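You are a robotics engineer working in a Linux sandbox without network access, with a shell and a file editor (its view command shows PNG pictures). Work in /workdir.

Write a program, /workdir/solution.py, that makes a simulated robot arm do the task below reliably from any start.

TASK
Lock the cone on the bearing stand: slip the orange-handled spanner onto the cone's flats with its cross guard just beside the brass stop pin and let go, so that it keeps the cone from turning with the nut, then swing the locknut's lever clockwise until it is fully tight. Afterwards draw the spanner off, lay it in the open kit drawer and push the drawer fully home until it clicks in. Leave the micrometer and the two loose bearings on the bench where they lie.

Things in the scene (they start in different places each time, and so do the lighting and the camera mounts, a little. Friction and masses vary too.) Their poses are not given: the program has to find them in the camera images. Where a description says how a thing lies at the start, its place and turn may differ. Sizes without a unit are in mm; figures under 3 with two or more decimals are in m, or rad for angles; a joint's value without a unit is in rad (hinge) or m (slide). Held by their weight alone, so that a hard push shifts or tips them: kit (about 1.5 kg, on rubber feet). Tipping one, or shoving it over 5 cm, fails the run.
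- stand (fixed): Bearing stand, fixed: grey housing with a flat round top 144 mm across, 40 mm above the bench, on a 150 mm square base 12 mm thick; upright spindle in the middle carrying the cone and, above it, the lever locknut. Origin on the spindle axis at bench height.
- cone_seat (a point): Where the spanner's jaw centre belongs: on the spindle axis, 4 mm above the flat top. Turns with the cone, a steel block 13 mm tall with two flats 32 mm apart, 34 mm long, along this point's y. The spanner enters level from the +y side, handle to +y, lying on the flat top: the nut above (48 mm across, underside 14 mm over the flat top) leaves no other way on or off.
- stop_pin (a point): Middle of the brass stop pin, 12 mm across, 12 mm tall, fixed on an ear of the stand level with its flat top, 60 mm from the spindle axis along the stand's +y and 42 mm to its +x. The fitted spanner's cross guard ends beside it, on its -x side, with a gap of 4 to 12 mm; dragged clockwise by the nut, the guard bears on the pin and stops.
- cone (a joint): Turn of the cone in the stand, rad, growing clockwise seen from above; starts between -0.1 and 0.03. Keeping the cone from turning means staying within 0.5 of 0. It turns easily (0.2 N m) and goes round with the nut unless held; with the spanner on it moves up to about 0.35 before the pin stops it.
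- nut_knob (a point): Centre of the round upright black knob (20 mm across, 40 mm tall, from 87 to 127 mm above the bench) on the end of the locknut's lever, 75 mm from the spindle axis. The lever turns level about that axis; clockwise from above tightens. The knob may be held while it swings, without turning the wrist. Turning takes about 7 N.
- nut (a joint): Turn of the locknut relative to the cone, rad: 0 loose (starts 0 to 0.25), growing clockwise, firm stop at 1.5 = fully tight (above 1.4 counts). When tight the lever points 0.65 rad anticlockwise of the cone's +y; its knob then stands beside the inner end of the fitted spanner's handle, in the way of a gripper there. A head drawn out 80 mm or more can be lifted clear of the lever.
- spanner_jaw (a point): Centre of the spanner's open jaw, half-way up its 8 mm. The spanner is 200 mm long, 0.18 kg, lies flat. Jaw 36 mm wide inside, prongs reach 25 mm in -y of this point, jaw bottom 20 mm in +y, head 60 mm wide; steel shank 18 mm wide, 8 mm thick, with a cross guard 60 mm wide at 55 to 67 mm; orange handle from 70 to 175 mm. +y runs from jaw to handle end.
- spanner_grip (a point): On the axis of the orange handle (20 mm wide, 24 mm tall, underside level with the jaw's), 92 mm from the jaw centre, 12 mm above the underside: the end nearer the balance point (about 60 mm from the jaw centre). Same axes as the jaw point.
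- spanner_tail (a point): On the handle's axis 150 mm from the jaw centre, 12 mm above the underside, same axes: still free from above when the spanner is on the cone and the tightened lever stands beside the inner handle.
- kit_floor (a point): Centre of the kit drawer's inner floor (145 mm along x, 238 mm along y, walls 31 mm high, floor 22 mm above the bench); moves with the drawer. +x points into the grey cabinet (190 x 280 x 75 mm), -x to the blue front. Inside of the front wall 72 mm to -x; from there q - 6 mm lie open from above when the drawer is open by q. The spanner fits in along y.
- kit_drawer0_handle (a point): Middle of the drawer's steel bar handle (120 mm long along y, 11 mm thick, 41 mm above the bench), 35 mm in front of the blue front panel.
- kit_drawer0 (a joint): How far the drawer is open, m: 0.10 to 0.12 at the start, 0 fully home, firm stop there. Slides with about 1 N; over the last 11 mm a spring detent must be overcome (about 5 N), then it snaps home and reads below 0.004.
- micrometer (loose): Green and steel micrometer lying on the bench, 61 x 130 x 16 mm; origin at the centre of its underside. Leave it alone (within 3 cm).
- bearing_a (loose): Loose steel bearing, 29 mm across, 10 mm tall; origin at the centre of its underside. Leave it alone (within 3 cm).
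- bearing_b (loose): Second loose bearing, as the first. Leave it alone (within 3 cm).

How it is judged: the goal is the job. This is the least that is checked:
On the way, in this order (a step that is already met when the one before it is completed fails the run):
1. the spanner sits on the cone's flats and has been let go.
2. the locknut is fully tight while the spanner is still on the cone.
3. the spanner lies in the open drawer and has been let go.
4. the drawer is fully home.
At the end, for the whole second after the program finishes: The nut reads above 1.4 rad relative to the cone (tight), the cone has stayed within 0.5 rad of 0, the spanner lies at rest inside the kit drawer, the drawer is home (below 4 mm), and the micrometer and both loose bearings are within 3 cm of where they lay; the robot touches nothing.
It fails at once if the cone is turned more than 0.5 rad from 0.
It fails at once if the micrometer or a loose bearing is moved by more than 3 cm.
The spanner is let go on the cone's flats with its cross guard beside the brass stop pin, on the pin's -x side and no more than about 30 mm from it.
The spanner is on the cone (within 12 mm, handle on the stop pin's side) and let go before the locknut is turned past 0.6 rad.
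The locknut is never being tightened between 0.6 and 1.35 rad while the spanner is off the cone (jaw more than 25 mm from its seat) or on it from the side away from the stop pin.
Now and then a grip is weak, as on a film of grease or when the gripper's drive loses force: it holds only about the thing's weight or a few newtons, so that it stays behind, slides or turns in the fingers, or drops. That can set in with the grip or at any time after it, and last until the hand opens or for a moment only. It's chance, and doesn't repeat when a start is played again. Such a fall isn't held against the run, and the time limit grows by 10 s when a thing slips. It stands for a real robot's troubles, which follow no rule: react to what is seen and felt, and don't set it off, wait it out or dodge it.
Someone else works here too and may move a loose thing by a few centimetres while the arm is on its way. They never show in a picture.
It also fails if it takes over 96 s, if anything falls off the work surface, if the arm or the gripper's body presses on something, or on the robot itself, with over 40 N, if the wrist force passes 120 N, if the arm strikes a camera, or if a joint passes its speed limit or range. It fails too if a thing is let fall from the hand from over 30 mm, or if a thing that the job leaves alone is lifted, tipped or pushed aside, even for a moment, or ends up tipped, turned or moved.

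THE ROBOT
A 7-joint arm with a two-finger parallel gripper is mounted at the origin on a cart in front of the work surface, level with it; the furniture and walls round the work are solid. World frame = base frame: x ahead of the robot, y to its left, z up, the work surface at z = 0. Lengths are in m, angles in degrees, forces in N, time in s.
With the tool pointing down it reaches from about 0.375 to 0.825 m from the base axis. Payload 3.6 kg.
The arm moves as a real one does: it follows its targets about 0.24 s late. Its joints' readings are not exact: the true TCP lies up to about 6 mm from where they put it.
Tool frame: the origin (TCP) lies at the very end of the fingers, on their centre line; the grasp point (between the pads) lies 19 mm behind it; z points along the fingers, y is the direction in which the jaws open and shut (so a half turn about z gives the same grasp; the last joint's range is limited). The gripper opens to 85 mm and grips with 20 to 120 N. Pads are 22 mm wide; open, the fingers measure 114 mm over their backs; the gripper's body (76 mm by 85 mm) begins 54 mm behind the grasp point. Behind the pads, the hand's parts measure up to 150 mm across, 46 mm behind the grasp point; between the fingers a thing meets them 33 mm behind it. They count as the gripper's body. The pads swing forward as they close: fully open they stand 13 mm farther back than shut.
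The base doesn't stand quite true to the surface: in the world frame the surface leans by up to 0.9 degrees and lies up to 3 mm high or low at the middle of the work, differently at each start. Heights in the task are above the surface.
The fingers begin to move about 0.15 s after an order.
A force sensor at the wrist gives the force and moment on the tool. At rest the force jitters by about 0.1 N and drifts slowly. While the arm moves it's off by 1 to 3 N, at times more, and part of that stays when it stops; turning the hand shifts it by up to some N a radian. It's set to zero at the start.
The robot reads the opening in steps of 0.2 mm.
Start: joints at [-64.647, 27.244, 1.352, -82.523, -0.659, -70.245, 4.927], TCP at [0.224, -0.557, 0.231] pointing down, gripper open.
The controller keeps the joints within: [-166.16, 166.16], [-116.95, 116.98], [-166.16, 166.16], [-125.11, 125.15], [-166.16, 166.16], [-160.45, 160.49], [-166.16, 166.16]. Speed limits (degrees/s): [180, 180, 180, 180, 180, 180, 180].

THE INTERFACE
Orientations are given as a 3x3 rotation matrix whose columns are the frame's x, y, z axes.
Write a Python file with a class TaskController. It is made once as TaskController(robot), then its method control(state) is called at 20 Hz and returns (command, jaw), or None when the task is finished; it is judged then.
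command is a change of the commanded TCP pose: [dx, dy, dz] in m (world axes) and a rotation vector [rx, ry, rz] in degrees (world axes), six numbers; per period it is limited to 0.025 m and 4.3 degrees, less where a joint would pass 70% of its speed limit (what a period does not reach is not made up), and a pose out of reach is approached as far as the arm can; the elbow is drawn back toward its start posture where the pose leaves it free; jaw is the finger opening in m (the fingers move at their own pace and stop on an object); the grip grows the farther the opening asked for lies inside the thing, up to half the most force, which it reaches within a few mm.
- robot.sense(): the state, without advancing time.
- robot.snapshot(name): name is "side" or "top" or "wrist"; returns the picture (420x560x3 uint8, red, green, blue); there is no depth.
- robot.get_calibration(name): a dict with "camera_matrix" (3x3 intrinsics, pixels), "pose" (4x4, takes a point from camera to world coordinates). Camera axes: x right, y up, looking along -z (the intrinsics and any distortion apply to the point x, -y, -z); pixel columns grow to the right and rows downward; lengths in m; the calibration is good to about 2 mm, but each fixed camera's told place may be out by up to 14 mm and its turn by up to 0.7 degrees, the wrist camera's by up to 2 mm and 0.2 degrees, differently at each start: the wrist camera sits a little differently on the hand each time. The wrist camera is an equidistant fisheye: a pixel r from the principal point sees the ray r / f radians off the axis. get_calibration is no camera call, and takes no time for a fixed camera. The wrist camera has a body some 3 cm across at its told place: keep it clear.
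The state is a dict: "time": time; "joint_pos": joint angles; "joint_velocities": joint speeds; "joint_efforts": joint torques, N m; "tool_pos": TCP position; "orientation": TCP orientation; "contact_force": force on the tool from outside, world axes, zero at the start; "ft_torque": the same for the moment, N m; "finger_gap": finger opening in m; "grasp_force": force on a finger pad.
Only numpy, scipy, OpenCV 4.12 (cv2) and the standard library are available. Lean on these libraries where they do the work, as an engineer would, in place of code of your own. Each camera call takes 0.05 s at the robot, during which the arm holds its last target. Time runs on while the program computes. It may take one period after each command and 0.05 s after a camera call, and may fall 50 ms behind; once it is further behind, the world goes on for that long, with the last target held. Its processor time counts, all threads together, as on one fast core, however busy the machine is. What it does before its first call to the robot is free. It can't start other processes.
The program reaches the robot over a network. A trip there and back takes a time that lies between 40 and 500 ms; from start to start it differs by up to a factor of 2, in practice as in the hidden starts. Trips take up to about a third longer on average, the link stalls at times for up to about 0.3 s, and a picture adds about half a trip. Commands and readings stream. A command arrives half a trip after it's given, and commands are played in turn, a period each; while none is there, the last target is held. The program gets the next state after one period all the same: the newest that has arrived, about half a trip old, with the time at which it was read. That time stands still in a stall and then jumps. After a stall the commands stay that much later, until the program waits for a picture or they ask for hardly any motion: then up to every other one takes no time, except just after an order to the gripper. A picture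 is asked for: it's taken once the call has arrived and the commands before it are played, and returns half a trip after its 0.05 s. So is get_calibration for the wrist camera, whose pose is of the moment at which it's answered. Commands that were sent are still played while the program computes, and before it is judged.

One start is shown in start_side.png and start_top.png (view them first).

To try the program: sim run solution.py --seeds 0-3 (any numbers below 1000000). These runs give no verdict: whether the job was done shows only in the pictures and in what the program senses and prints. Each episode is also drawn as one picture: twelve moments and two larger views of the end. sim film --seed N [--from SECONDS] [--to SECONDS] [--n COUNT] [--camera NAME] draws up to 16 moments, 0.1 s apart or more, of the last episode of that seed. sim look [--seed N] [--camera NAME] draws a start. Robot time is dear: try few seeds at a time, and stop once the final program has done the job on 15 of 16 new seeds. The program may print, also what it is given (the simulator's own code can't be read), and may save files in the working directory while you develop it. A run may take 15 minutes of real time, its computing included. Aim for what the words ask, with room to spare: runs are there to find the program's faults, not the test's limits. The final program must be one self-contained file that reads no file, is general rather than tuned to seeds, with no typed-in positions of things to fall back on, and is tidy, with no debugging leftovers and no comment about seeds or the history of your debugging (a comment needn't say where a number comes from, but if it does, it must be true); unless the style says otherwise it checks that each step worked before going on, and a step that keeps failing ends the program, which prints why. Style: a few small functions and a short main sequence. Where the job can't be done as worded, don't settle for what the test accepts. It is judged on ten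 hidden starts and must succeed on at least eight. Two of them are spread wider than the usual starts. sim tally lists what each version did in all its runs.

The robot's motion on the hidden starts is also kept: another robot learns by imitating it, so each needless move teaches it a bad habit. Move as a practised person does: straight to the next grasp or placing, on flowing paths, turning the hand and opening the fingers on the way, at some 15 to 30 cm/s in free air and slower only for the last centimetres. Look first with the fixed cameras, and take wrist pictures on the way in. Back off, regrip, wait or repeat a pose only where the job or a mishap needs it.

View /workdir/start_side.png

View /workdir/start_top.png

```bash
cd /workdir; ls -la; sim --help; sim run --help; sim look --help; sim film --help; nproc; python3 -V
```

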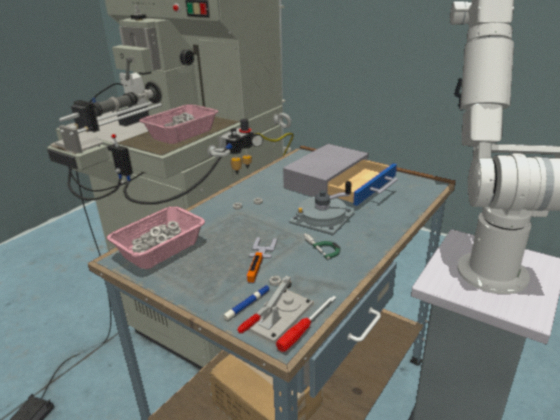

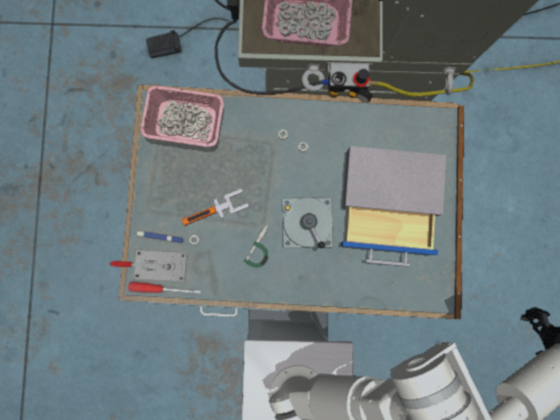

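```text
total 676
drwxr-xr-x  3 agent agent   4096 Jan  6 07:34 .
drwxr-xr-x 23 root  root    4096 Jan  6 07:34 ..
drwxr-xr-x  2 agent agent   4096 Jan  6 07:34 pics
-rw-r--r--  1 agent agent 357231 Jan  1  1970 start_side.png
-rw-r--r--  1 agent agent 318887 Jan  1  1970 start_top.png
usage: sim [-h] {run,look,film,tally} ...

positional arguments:
  {run,look,film,tally}

options:
  -h, --help            show this help message and exit
usage: sim run [-h] [--seeds SEEDS] [--film] program

positional arguments:
  program

options:
  -h, --help     show this help message and exit
  --seeds SEEDS
  --film
usage: sim look [-h] [--seed SEED] [--camera CAMERA]

options:
  -h, --help       show this help message and exit
  --seed SEED
  --camera CAMERA
usage: sim film [-h] [--seed SEED] [--from START] [--to STOP] [--n N]
                [--camera CAMERA]

options:
  -h, --help       show this help message and exit
  --seed SEED
  --from START
  --to STOP
  --n N
  --camera CAMERA
4
Python 3.13.15
```

```bash
cd /workdir; mkdir -p data dev; cat > dev/grab.py <<'E'
import numpy as np, cv2, pickle, time, os
class TaskController:
    def __init__(s, robot):
        s.r=robot
    def control(s, st):
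        r=s.r; d={'st':st}
        for n in ('top','side','wrist'):
            d[n]=r.snapshot(n); d[n+'_cal']=r.get_calibration(n)
            print(n, r.sense()['time'], d[n+'_cal'])
        print(st)
        k=len(os.listdir('/workdir/data'))
        pickle.dump(d,open('/workdir/data/g%02d.pkl'%k,'wb'))
        return None
E
sim run dev/grab.py --seeds 0-0; ls data pics
```

```text
seed 0: ran (1.78 s)
  peaks (forces smoothed over 0.04 s; joint_speed as a share of its limit): {'wrist_N': 0.08, 'joint_speed': 0.0}
  printed:
    top 0.1167 {'camera_matrix': array([[488.31000257,   0.        , 273.80636889],
           [  0.        , 488.31000257, 202.79875132],
           [  0.        ,   0.        ,   1.        ]]), 'pose': array([[-0.00304809,  0.99147459, -0.13026449,  0.39669077],
           [-0.99997082, -0.00393448, -0.00654778,  0.09314664],
           [-0.00700448,  0.13024073,  0.99145766,  1.44459218],
           [ 0.        ,  0.        ,  0.        ,  1.        ]])}
    side 0.2583 {'camera_matrix': array([[458.28770231,   0.        , 288.18247875],
           [  0.        , 458.28770231, 206.27490002],
           [  0.        ,   0.        ,   1.        ]]), 'pose': array([[-0.83049792,  0.24085863, -0.50225524, -0.11919865],
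           [-0.55680615, -0.3840559 ,  0.73652425,  1.05737128],
           [-0.01549587,  0.89134067,  0.45306919,  0.68352988],
           [ 0.        ,  0.        ,  0.        ,  1.        ]])}
    wrist 0.4583 {'camera_matrix': array([[383.86225826,   0.        , 281.72109962],
           [  0.        , 383.86225826, 206.26272024],
           [  0.        ,   0.        ,   1.        ]]), 'pose': array([[-0.92506049,  0.36464094,  0.10630179,  0.25483888],
           [-0.37981386, -0.88651216, -0.26426808, -0.62177289],
           [-0.00212514, -0.28483886,  0.95857306,  0.37401458],
           [ 0.        ,  0.        ,  0.        ,  1.        ]])}
    {'time': 0.0, 'joint_pos': array([-64.43264527,  27.2469538 ,   1.51929166, -82.5298106 ,
            -0.65716294, -70.14605256,   4.88166877]), 'joint_velocities': array([ 0.0272866 , -0.04295726,  0.00905302,  0.00914791,  0.04982919,
            0.090769  ,  0.01245012]), 'joint_efforts': array([ -0.4201694 , -48.05034262,  -2.31854288,  18.98653522,
            -1.71370642,   0.06377389,   0.06091829]), 'tool_pos': array([ 0.22739123, -0.55595474,  0.23105166]), 'orientation': array([[ 3.79165444e-01, -9.25326968e-01,  1.88873252e-03],
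           [-9.25327841e-01, -3.79167304e-01, -7.35778519e-04],
           [ 1.39698132e-03, -1.46871499e-03, -9.99997946e-01]]), 'contact_force': array([0., 0., 0.]), 'ft_torque': array([-0.00188733, -0.0012208 , -0.00283885]), 'grasp_force': 0.0, 'finger_gap': 0.08534499999999999}
1 run
data:
g00.pkl

pics:
```

```bash
cd /workdir; sed -i '/print/d' dev/grab.py; sed -i "s/d\[n+'_cal'\]=r.get_calibration(n)/&/" dev/grab.py; sim run dev/grab.py --seeds 1-15 | tail -8; ls data pics; cat > dev/m.py <<'E'
import pickle,cv2,numpy as np,glob
ds=[pickle.load(open(f,'rb')) for f in sorted(glob.glob('data/g*.pkl'))]
for n in ('top','side'):
  for j in range(2):
    ims=[d[n][...,::-1] for d in ds[j*8:j*8+8]]
    if n=='top': ims=[cv2.resize(i[60:340,90:490],None,fx=1.5,fy=1.5,interpolation=cv2.INTER_CUBIC) for i in ims]
    ims.append(ims[0]*0)
    cv2.imwrite(f'pics/m_{n}{j}.png',np.vstack([np.hstack(ims[k*3:k*3+3]) for k in range(3)]))
cv2.imwrite('pics/w.png',ds[0]['wrist'][...,::-1])
E
python3 dev/m.py
```

```text
  peaks (forces smoothed over 0.04 s; joint_speed as a share of its limit): {'wrist_N': 0.06, 'joint_speed': 0.0}
seed 13: ran (1.78 s)
  peaks (forces smoothed over 0.04 s; joint_speed as a share of its limit): {'wrist_N': 0.15, 'joint_speed': 0.0}
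seed 14: ran (1.88 s)
  peaks (forces smoothed over 0.04 s; joint_speed as a share of its limit): {'wrist_N': 0.18, 'joint_speed': 0.0}
seed 15: ran (1.83 s)
  peaks (forces smoothed over 0.04 s; joint_speed as a share of its limit): {'wrist_N': 0.21, 'joint_speed': 0.0}
15 run
data:
g00.pkl
g01.pkl
g02.pkl
g03.pkl
g04.pkl
g05.pkl
g06.pkl
g07.pkl
g08.pkl
g09.pkl
g10.pkl
g11.pkl
g12.pkl
g13.pkl
g14.pkl
g15.pkl

pics:
```

View /workdir/pics/m_top0.png

View /workdir/pics/m_top1.png

View /workdir/pics/m_side0.png

View /workdir/pics/w.png

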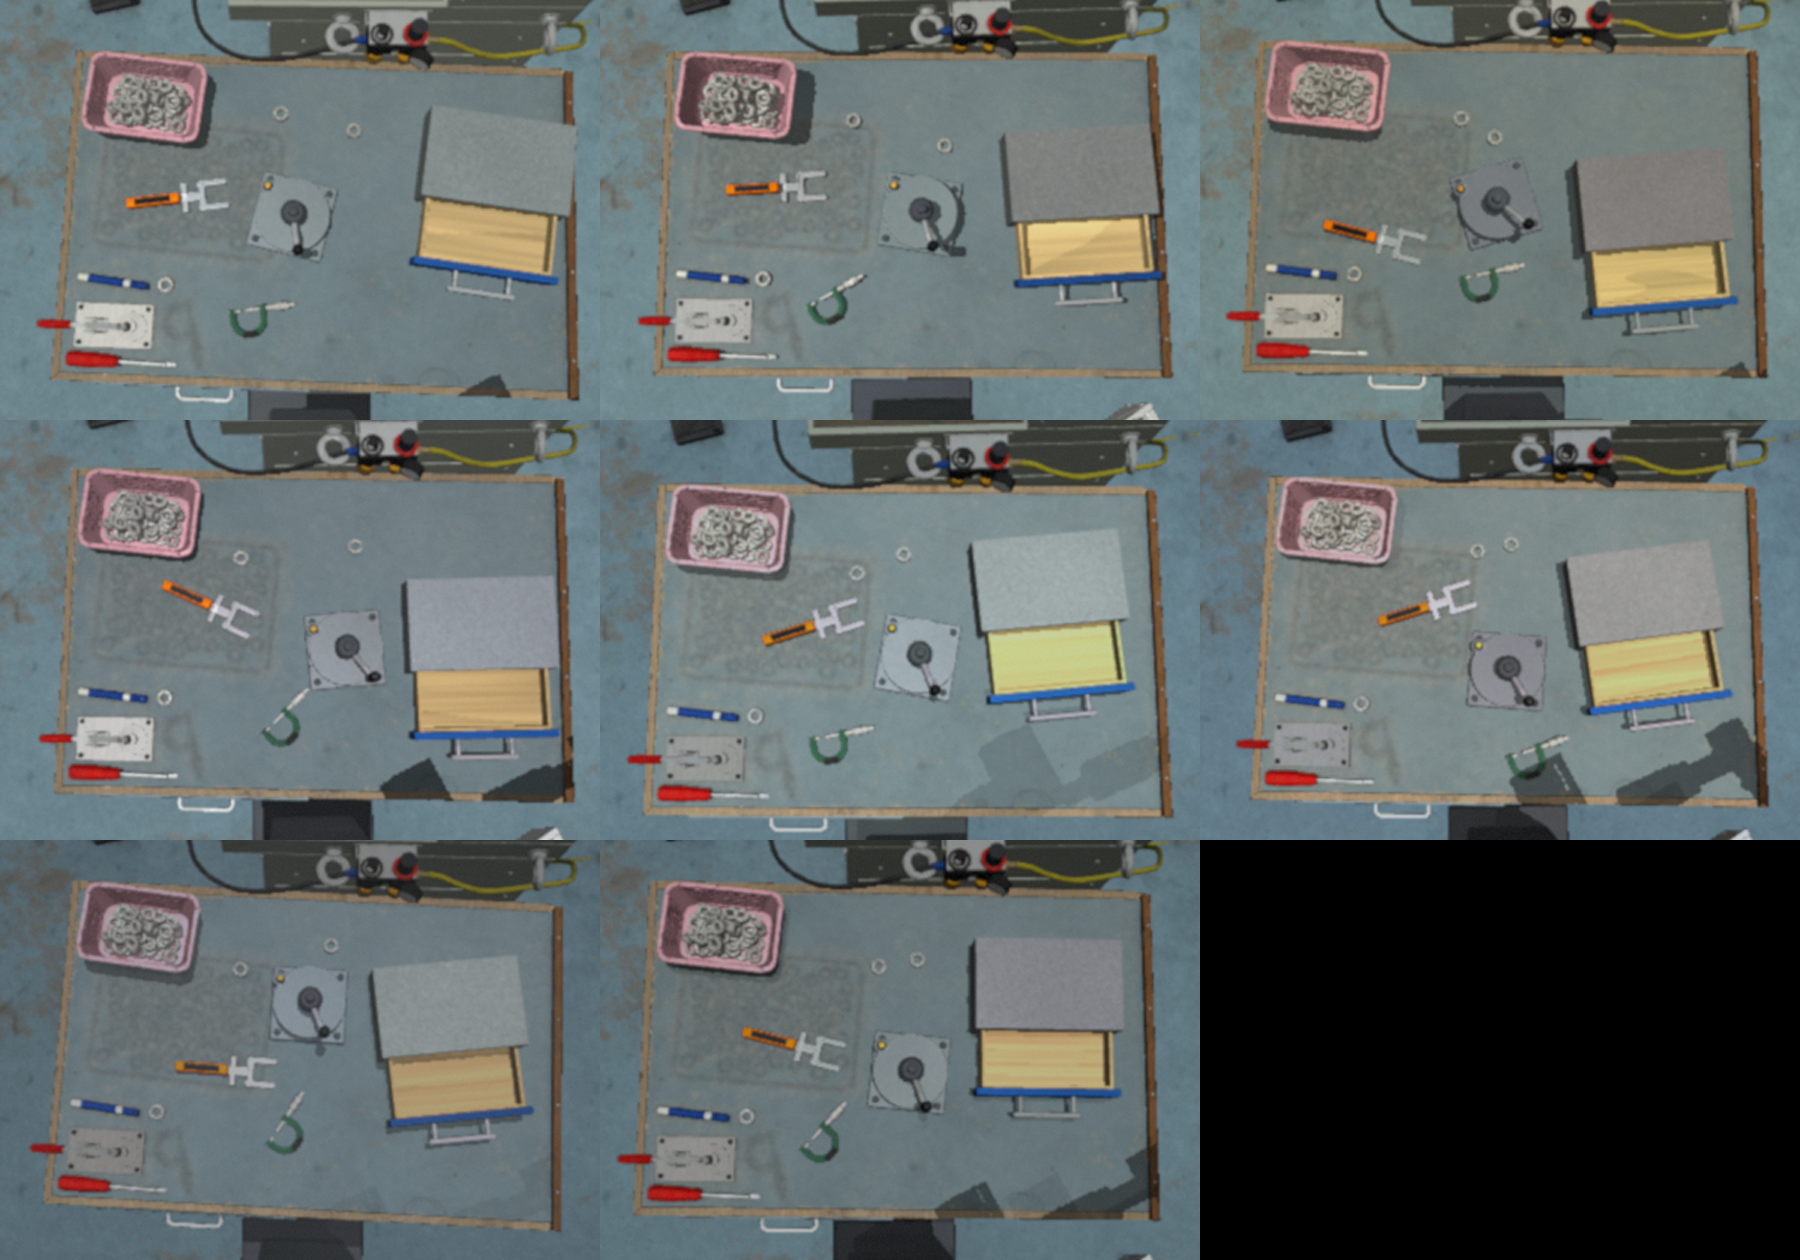

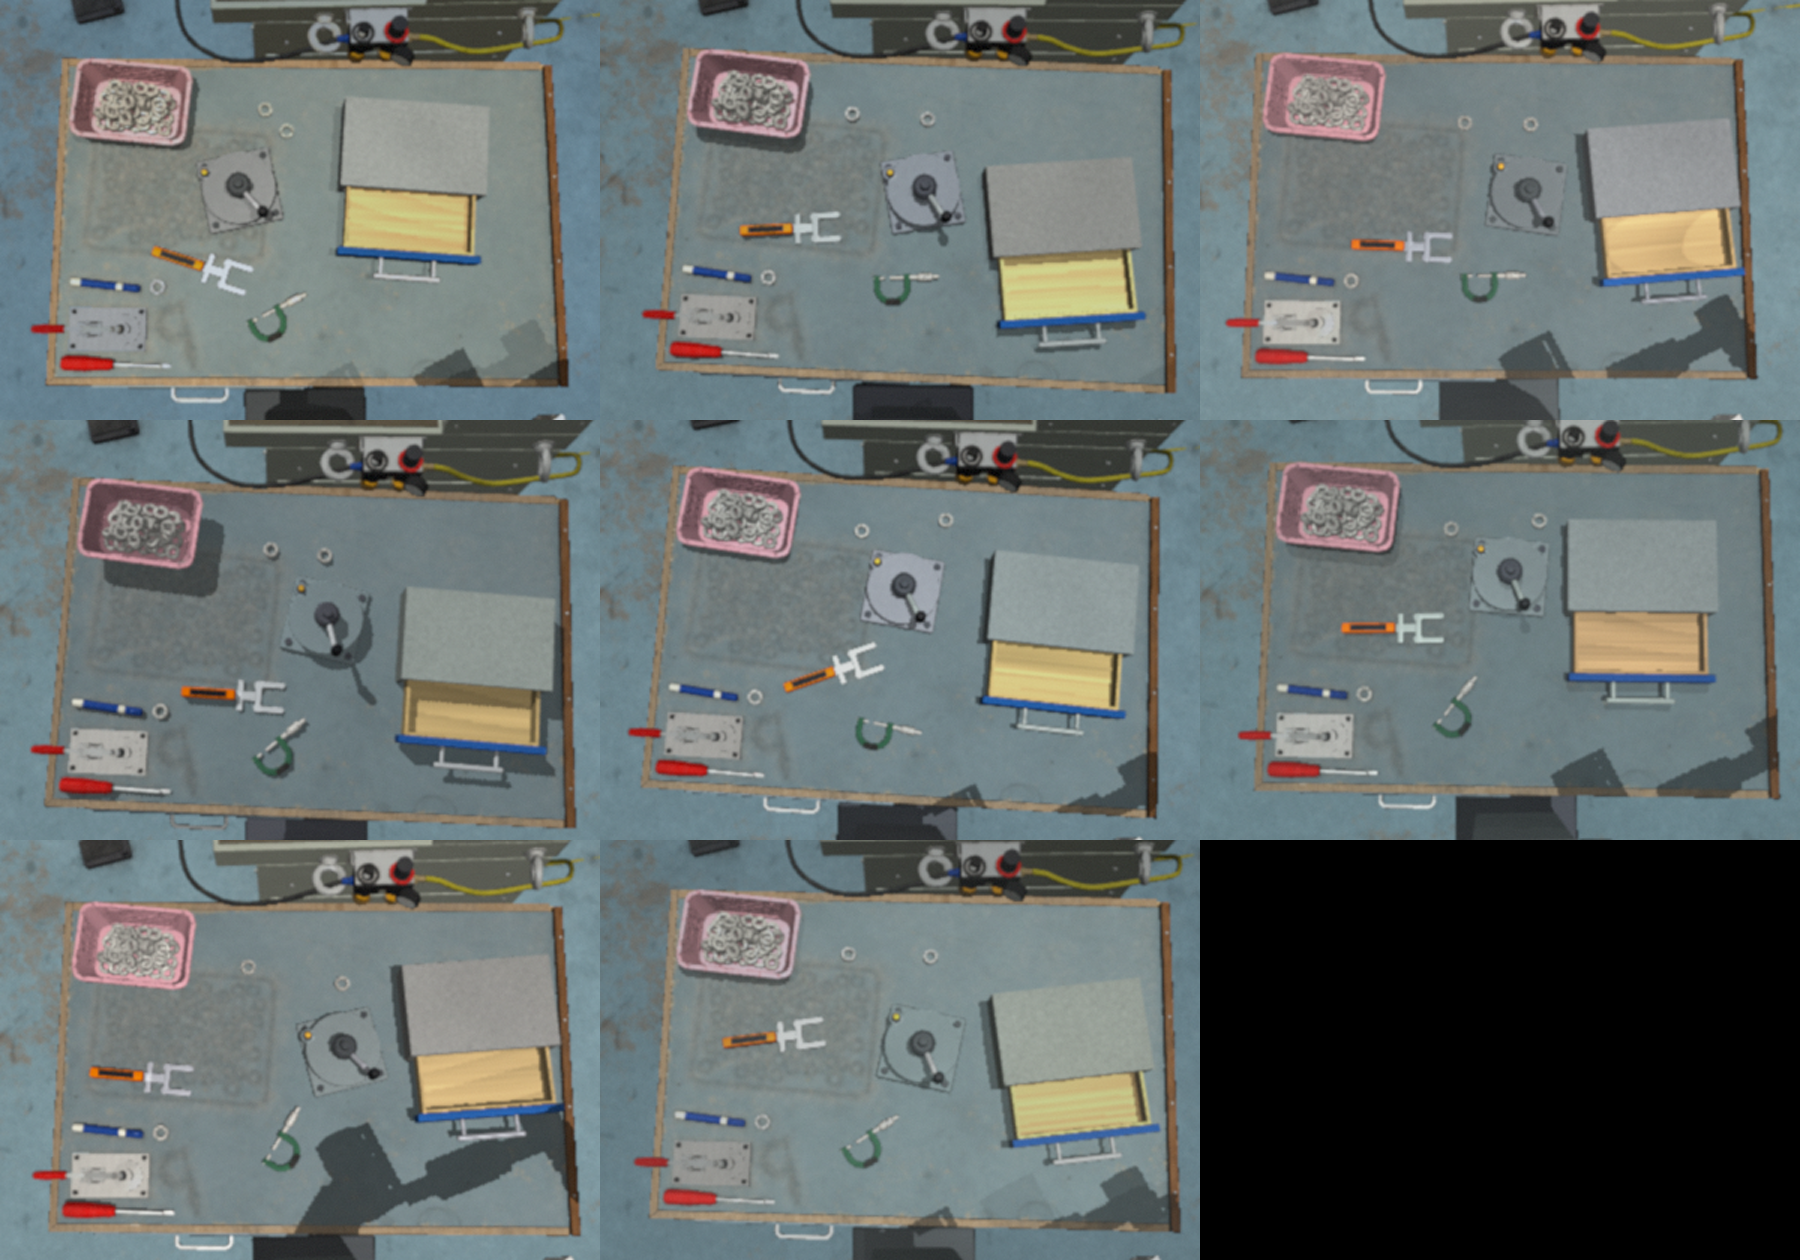

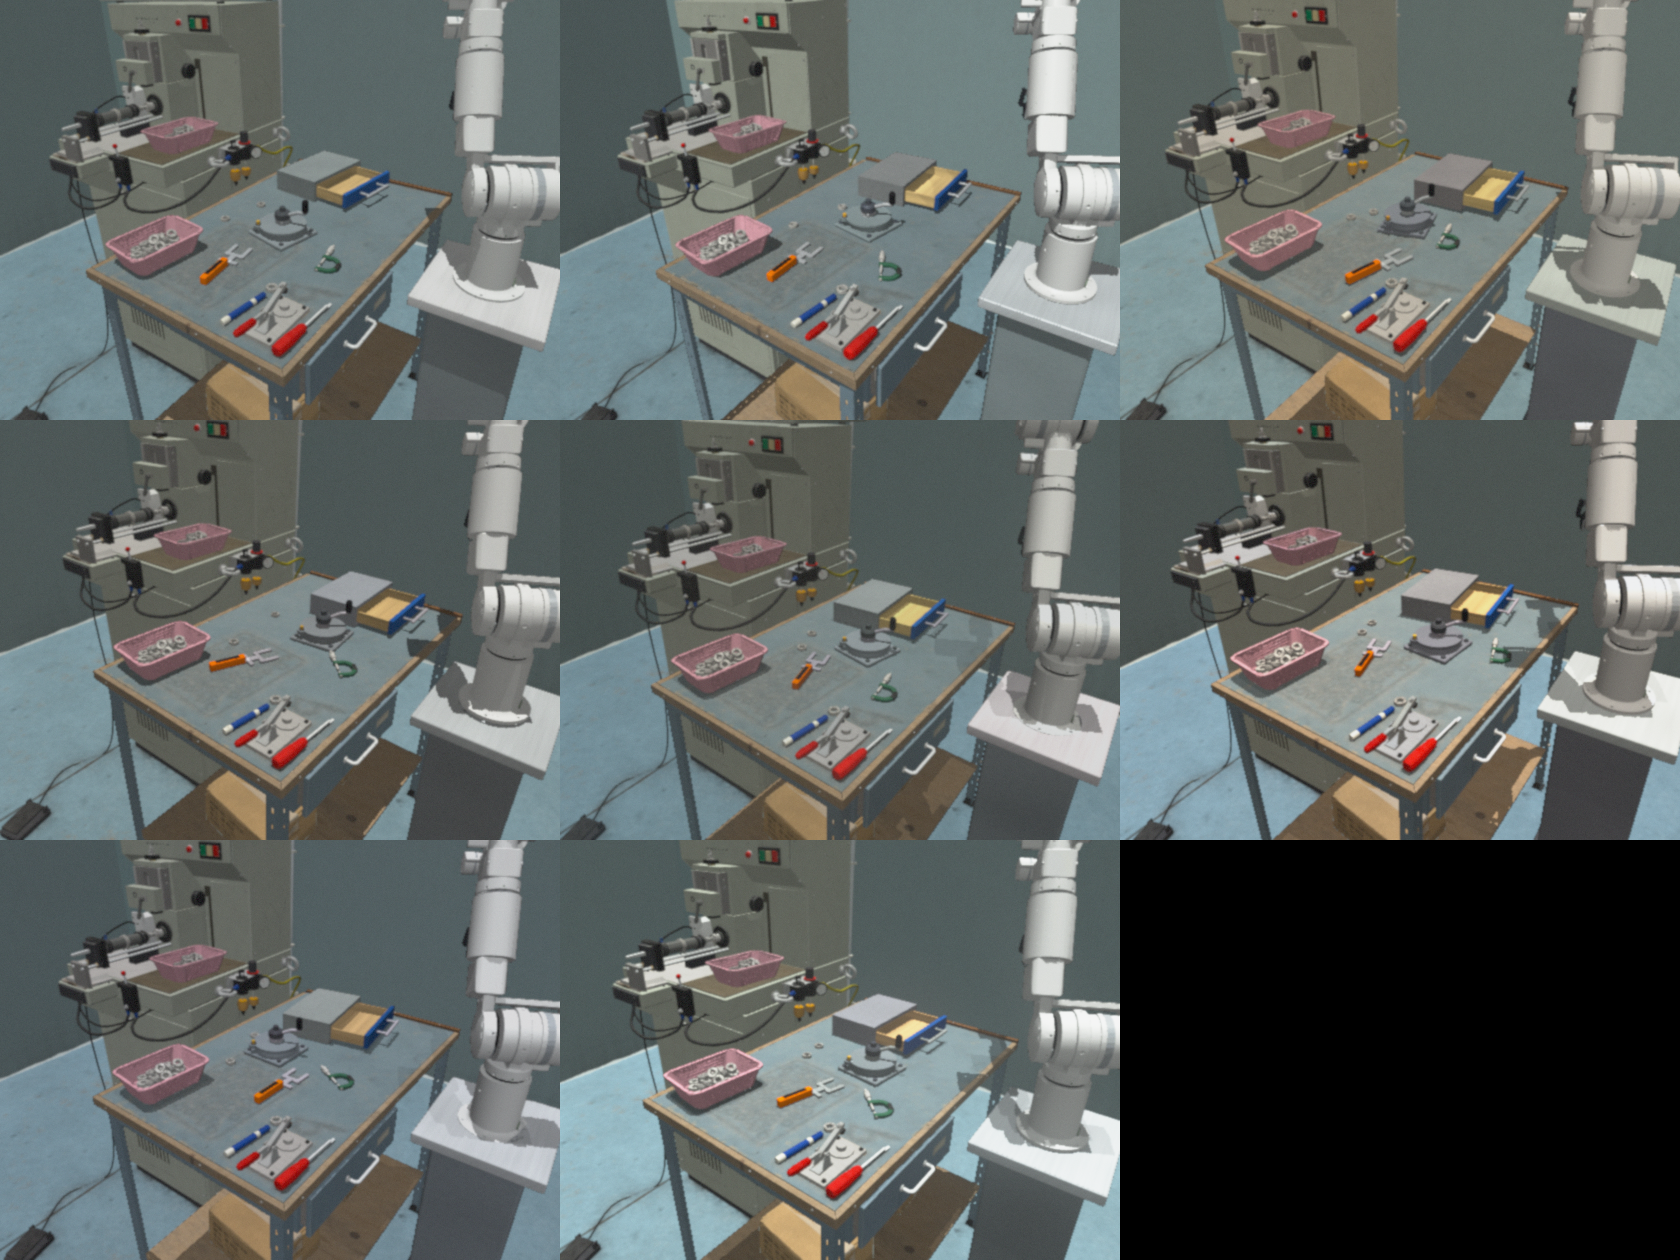

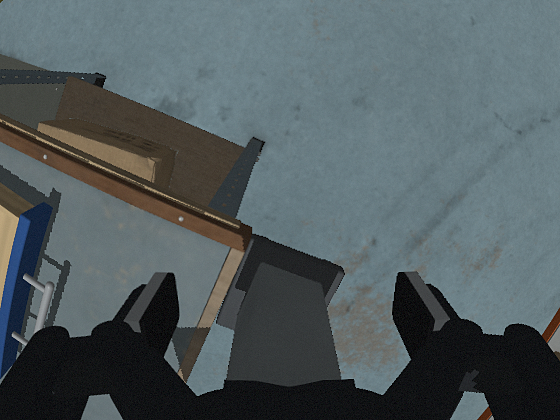

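```bash
cd /workdir; cat > dev/c.py <<'E'
import pickle,cv2,numpy as np,glob
ds=[pickle.load(open(f,'rb')) for f in sorted(glob.glob('data/g*.pkl'))]
for d in ds:
    st=d['st'];T=np.eye(4);T[:3,:3]=st['orientation'];T[:3,3]=st['tool_pos']
    H=np.linalg.inv(T)@d['wrist_cal']['pose']
    print(np.round(H[:3,3]*1000,1),np.round(H[:3,2],4),np.round(d['wrist_cal']['camera_matrix'][[0,0,1],[0,2,2]],1), list(d['top_cal']))
ims=[]
for k in (0,4,6,11):
    i=ds[k]['top'][100:300,150:490,::-1]; ims.append(cv2.resize(i,None,fx=2.6,fy=2.6,interpolation=cv2.INTER_CUBIC))
cv2.imwrite('pics/a.png',np.vstack([np.hstack(ims[:2]),np.hstack(ims[2:])]))
for k,d in enumerate(ds):
    h=cv2.cvtColor(d['top'],cv2.COLOR_RGB2HSV)
    print(k)
    for nm,lo,hi in (('or',(7,150,110),(18,255,255)),('br',(15,90,110),(30,255,255)),('bl',(103,150,60),(120,255,255))):
        n,l,s,c=cv2.connectedComponentsWithStats(cv2.inRange(h,lo,hi))
        print('  ',nm,[(int(s[i,4]),*c[i].astype(int).tolist(),np.median(h[l==i],0).astype(int).tolist()) for i in range(1,n) if s[i,4]>=(8 if nm=='br' else 40) and 100<c[i,1]<320][:6]) if k in (0,6,11,13) else 0
E
python3 dev/c.py
```

View /workdir/pics/a.png

```text
[  71.5   -0.7 -142.9] [ 2.862e-01  4.000e-04 -9.582e-01] [383.9 281.7 206.3] ['camera_matrix', 'pose']
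[  71.5   -0.8 -142.9] [ 2.862e-01  4.000e-04 -9.582e-01] [383.9 281.7 206.3] ['camera_matrix', 'pose']
[  71.5   -0.6 -142.9] [ 2.862e-01  4.000e-04 -9.582e-01] [383.9 281.7 206.3] ['camera_matrix', 'pose']
[  71.5   -0.5 -142.9] [ 2.862e-01  2.000e-04 -9.582e-01] [383.9 281.7 206.3] ['camera_matrix', 'pose']
[  71.5   -0.7 -142.8] [ 2.864e-01  4.000e-04 -9.581e-01] [383.9 281.7 206.3] ['camera_matrix', 'pose']
[  71.5   -0.7 -142.8] [ 2.862e-01  4.000e-04 -9.582e-01] [383.9 281.7 206.3] ['camera_matrix', 'pose']
[  71.5   -0.6 -142.9] [ 2.862e-01  4.000e-04 -9.582e-01] [383.9 281.7 206.3] ['camera_matrix', 'pose']
[  71.5   -0.7 -142.8] [ 2.863e-01  4.000e-04 -9.581e-01] [383.9 281.7 206.3] ['camera_matrix', 'pose']
[  71.5   -0.6 -142.9] [ 2.862e-01  4.000e-04 -9.582e-01] [383.9 281.7 206.3] ['camera_matrix', 'pose']
[  71.5   -0.6 -142.9] [ 2.862e-01  4.000e-04 -9.582e-01] [383.9 281.7 206.3] ['camera_matrix', 'pose']
[  71.5   -0.6 -142.9] [ 2.862e-01  4.000e-04 -9.582e-01] [383.9 281.7 206.3] ['camera_matrix', 'pose']
[  71.5   -0.6 -142.8] [ 2.862e-01  4.000e-04 -9.582e-01] [383.9 281.7 206.3] ['camera_matrix', 'pose']
[  71.5   -0.6 -142.9] [ 2.862e-01  4.000e-04 -9.582e-01] [383.9 281.7 206.3] ['camera_matrix', 'pose']
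[  71.5   -0.6 -142.8] [ 2.863e-01  1.000e-04 -9.581e-01] [383.9 281.7 206.3] ['camera_matrix', 'pose']
[  71.5   -0.6 -142.8] [ 2.864e-01  4.000e-04 -9.581e-01] [383.9 281.7 206.3] ['camera_matrix', 'pose']
[  71.5   -0.6 -142.8] [ 2.862e-01  4.000e-04 -9.582e-01] [383.9 281.7 206.3] ['camera_matrix', 'pose']
0
   or [(185, 191, 193, [13, 208, 170])]
   br [(8, 314, 102, [17, 91, 135]), (15, 324, 102, [17, 94, 126]), (19, 268, 183, [21, 145, 157]), (15, 205, 191, [15, 237, 239]), (17, 176, 194, [15, 236, 238]), (3318, 413, 216, [20, 104, 196])]
   bl [(444, 412, 240, [108, 193, 149]), (87, 160, 246, [111, 186, 129])]
1
2
3
4
5
6
   or [(71, 221, 212, [14, 173, 140])]
   br [(12, 276, 151, [25, 128, 145]), (2257, 391, 220, [18, 94, 173]), (35, 209, 210, [17, 188, 165]), (32, 237, 212, [18, 188, 167]), (15, 362, 242, [20, 92, 173])]
   bl [(80, 154, 237, [112, 176, 124]), (279, 396, 244, [109, 161, 127])]
7
8
9
10
11
   or [(162, 228, 241, [12, 209, 151])]
   br [(16, 336, 102, [20, 216, 131]), (25, 354, 102, [20, 214, 142]), (16, 321, 107, [16, 94, 128]), (14, 290, 171, [20, 150, 155]), (3085, 403, 254, [20, 105, 181]), (11, 242, 242, [15, 255, 215])]
   bl [(96, 156, 250, [111, 187, 127]), (42, 178, 253, [111, 178, 114]), (435, 403, 276, [108, 191, 148])]
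12
13
   or [(163, 201, 198, [11, 179, 173])]
   br [(14, 276, 145, [21, 146, 178]), (3347, 381, 208, [17, 99, 195])]
   bl [(348, 382, 231, [109, 171, 151]), (71, 159, 240, [111, 166, 130])]
14
15
```

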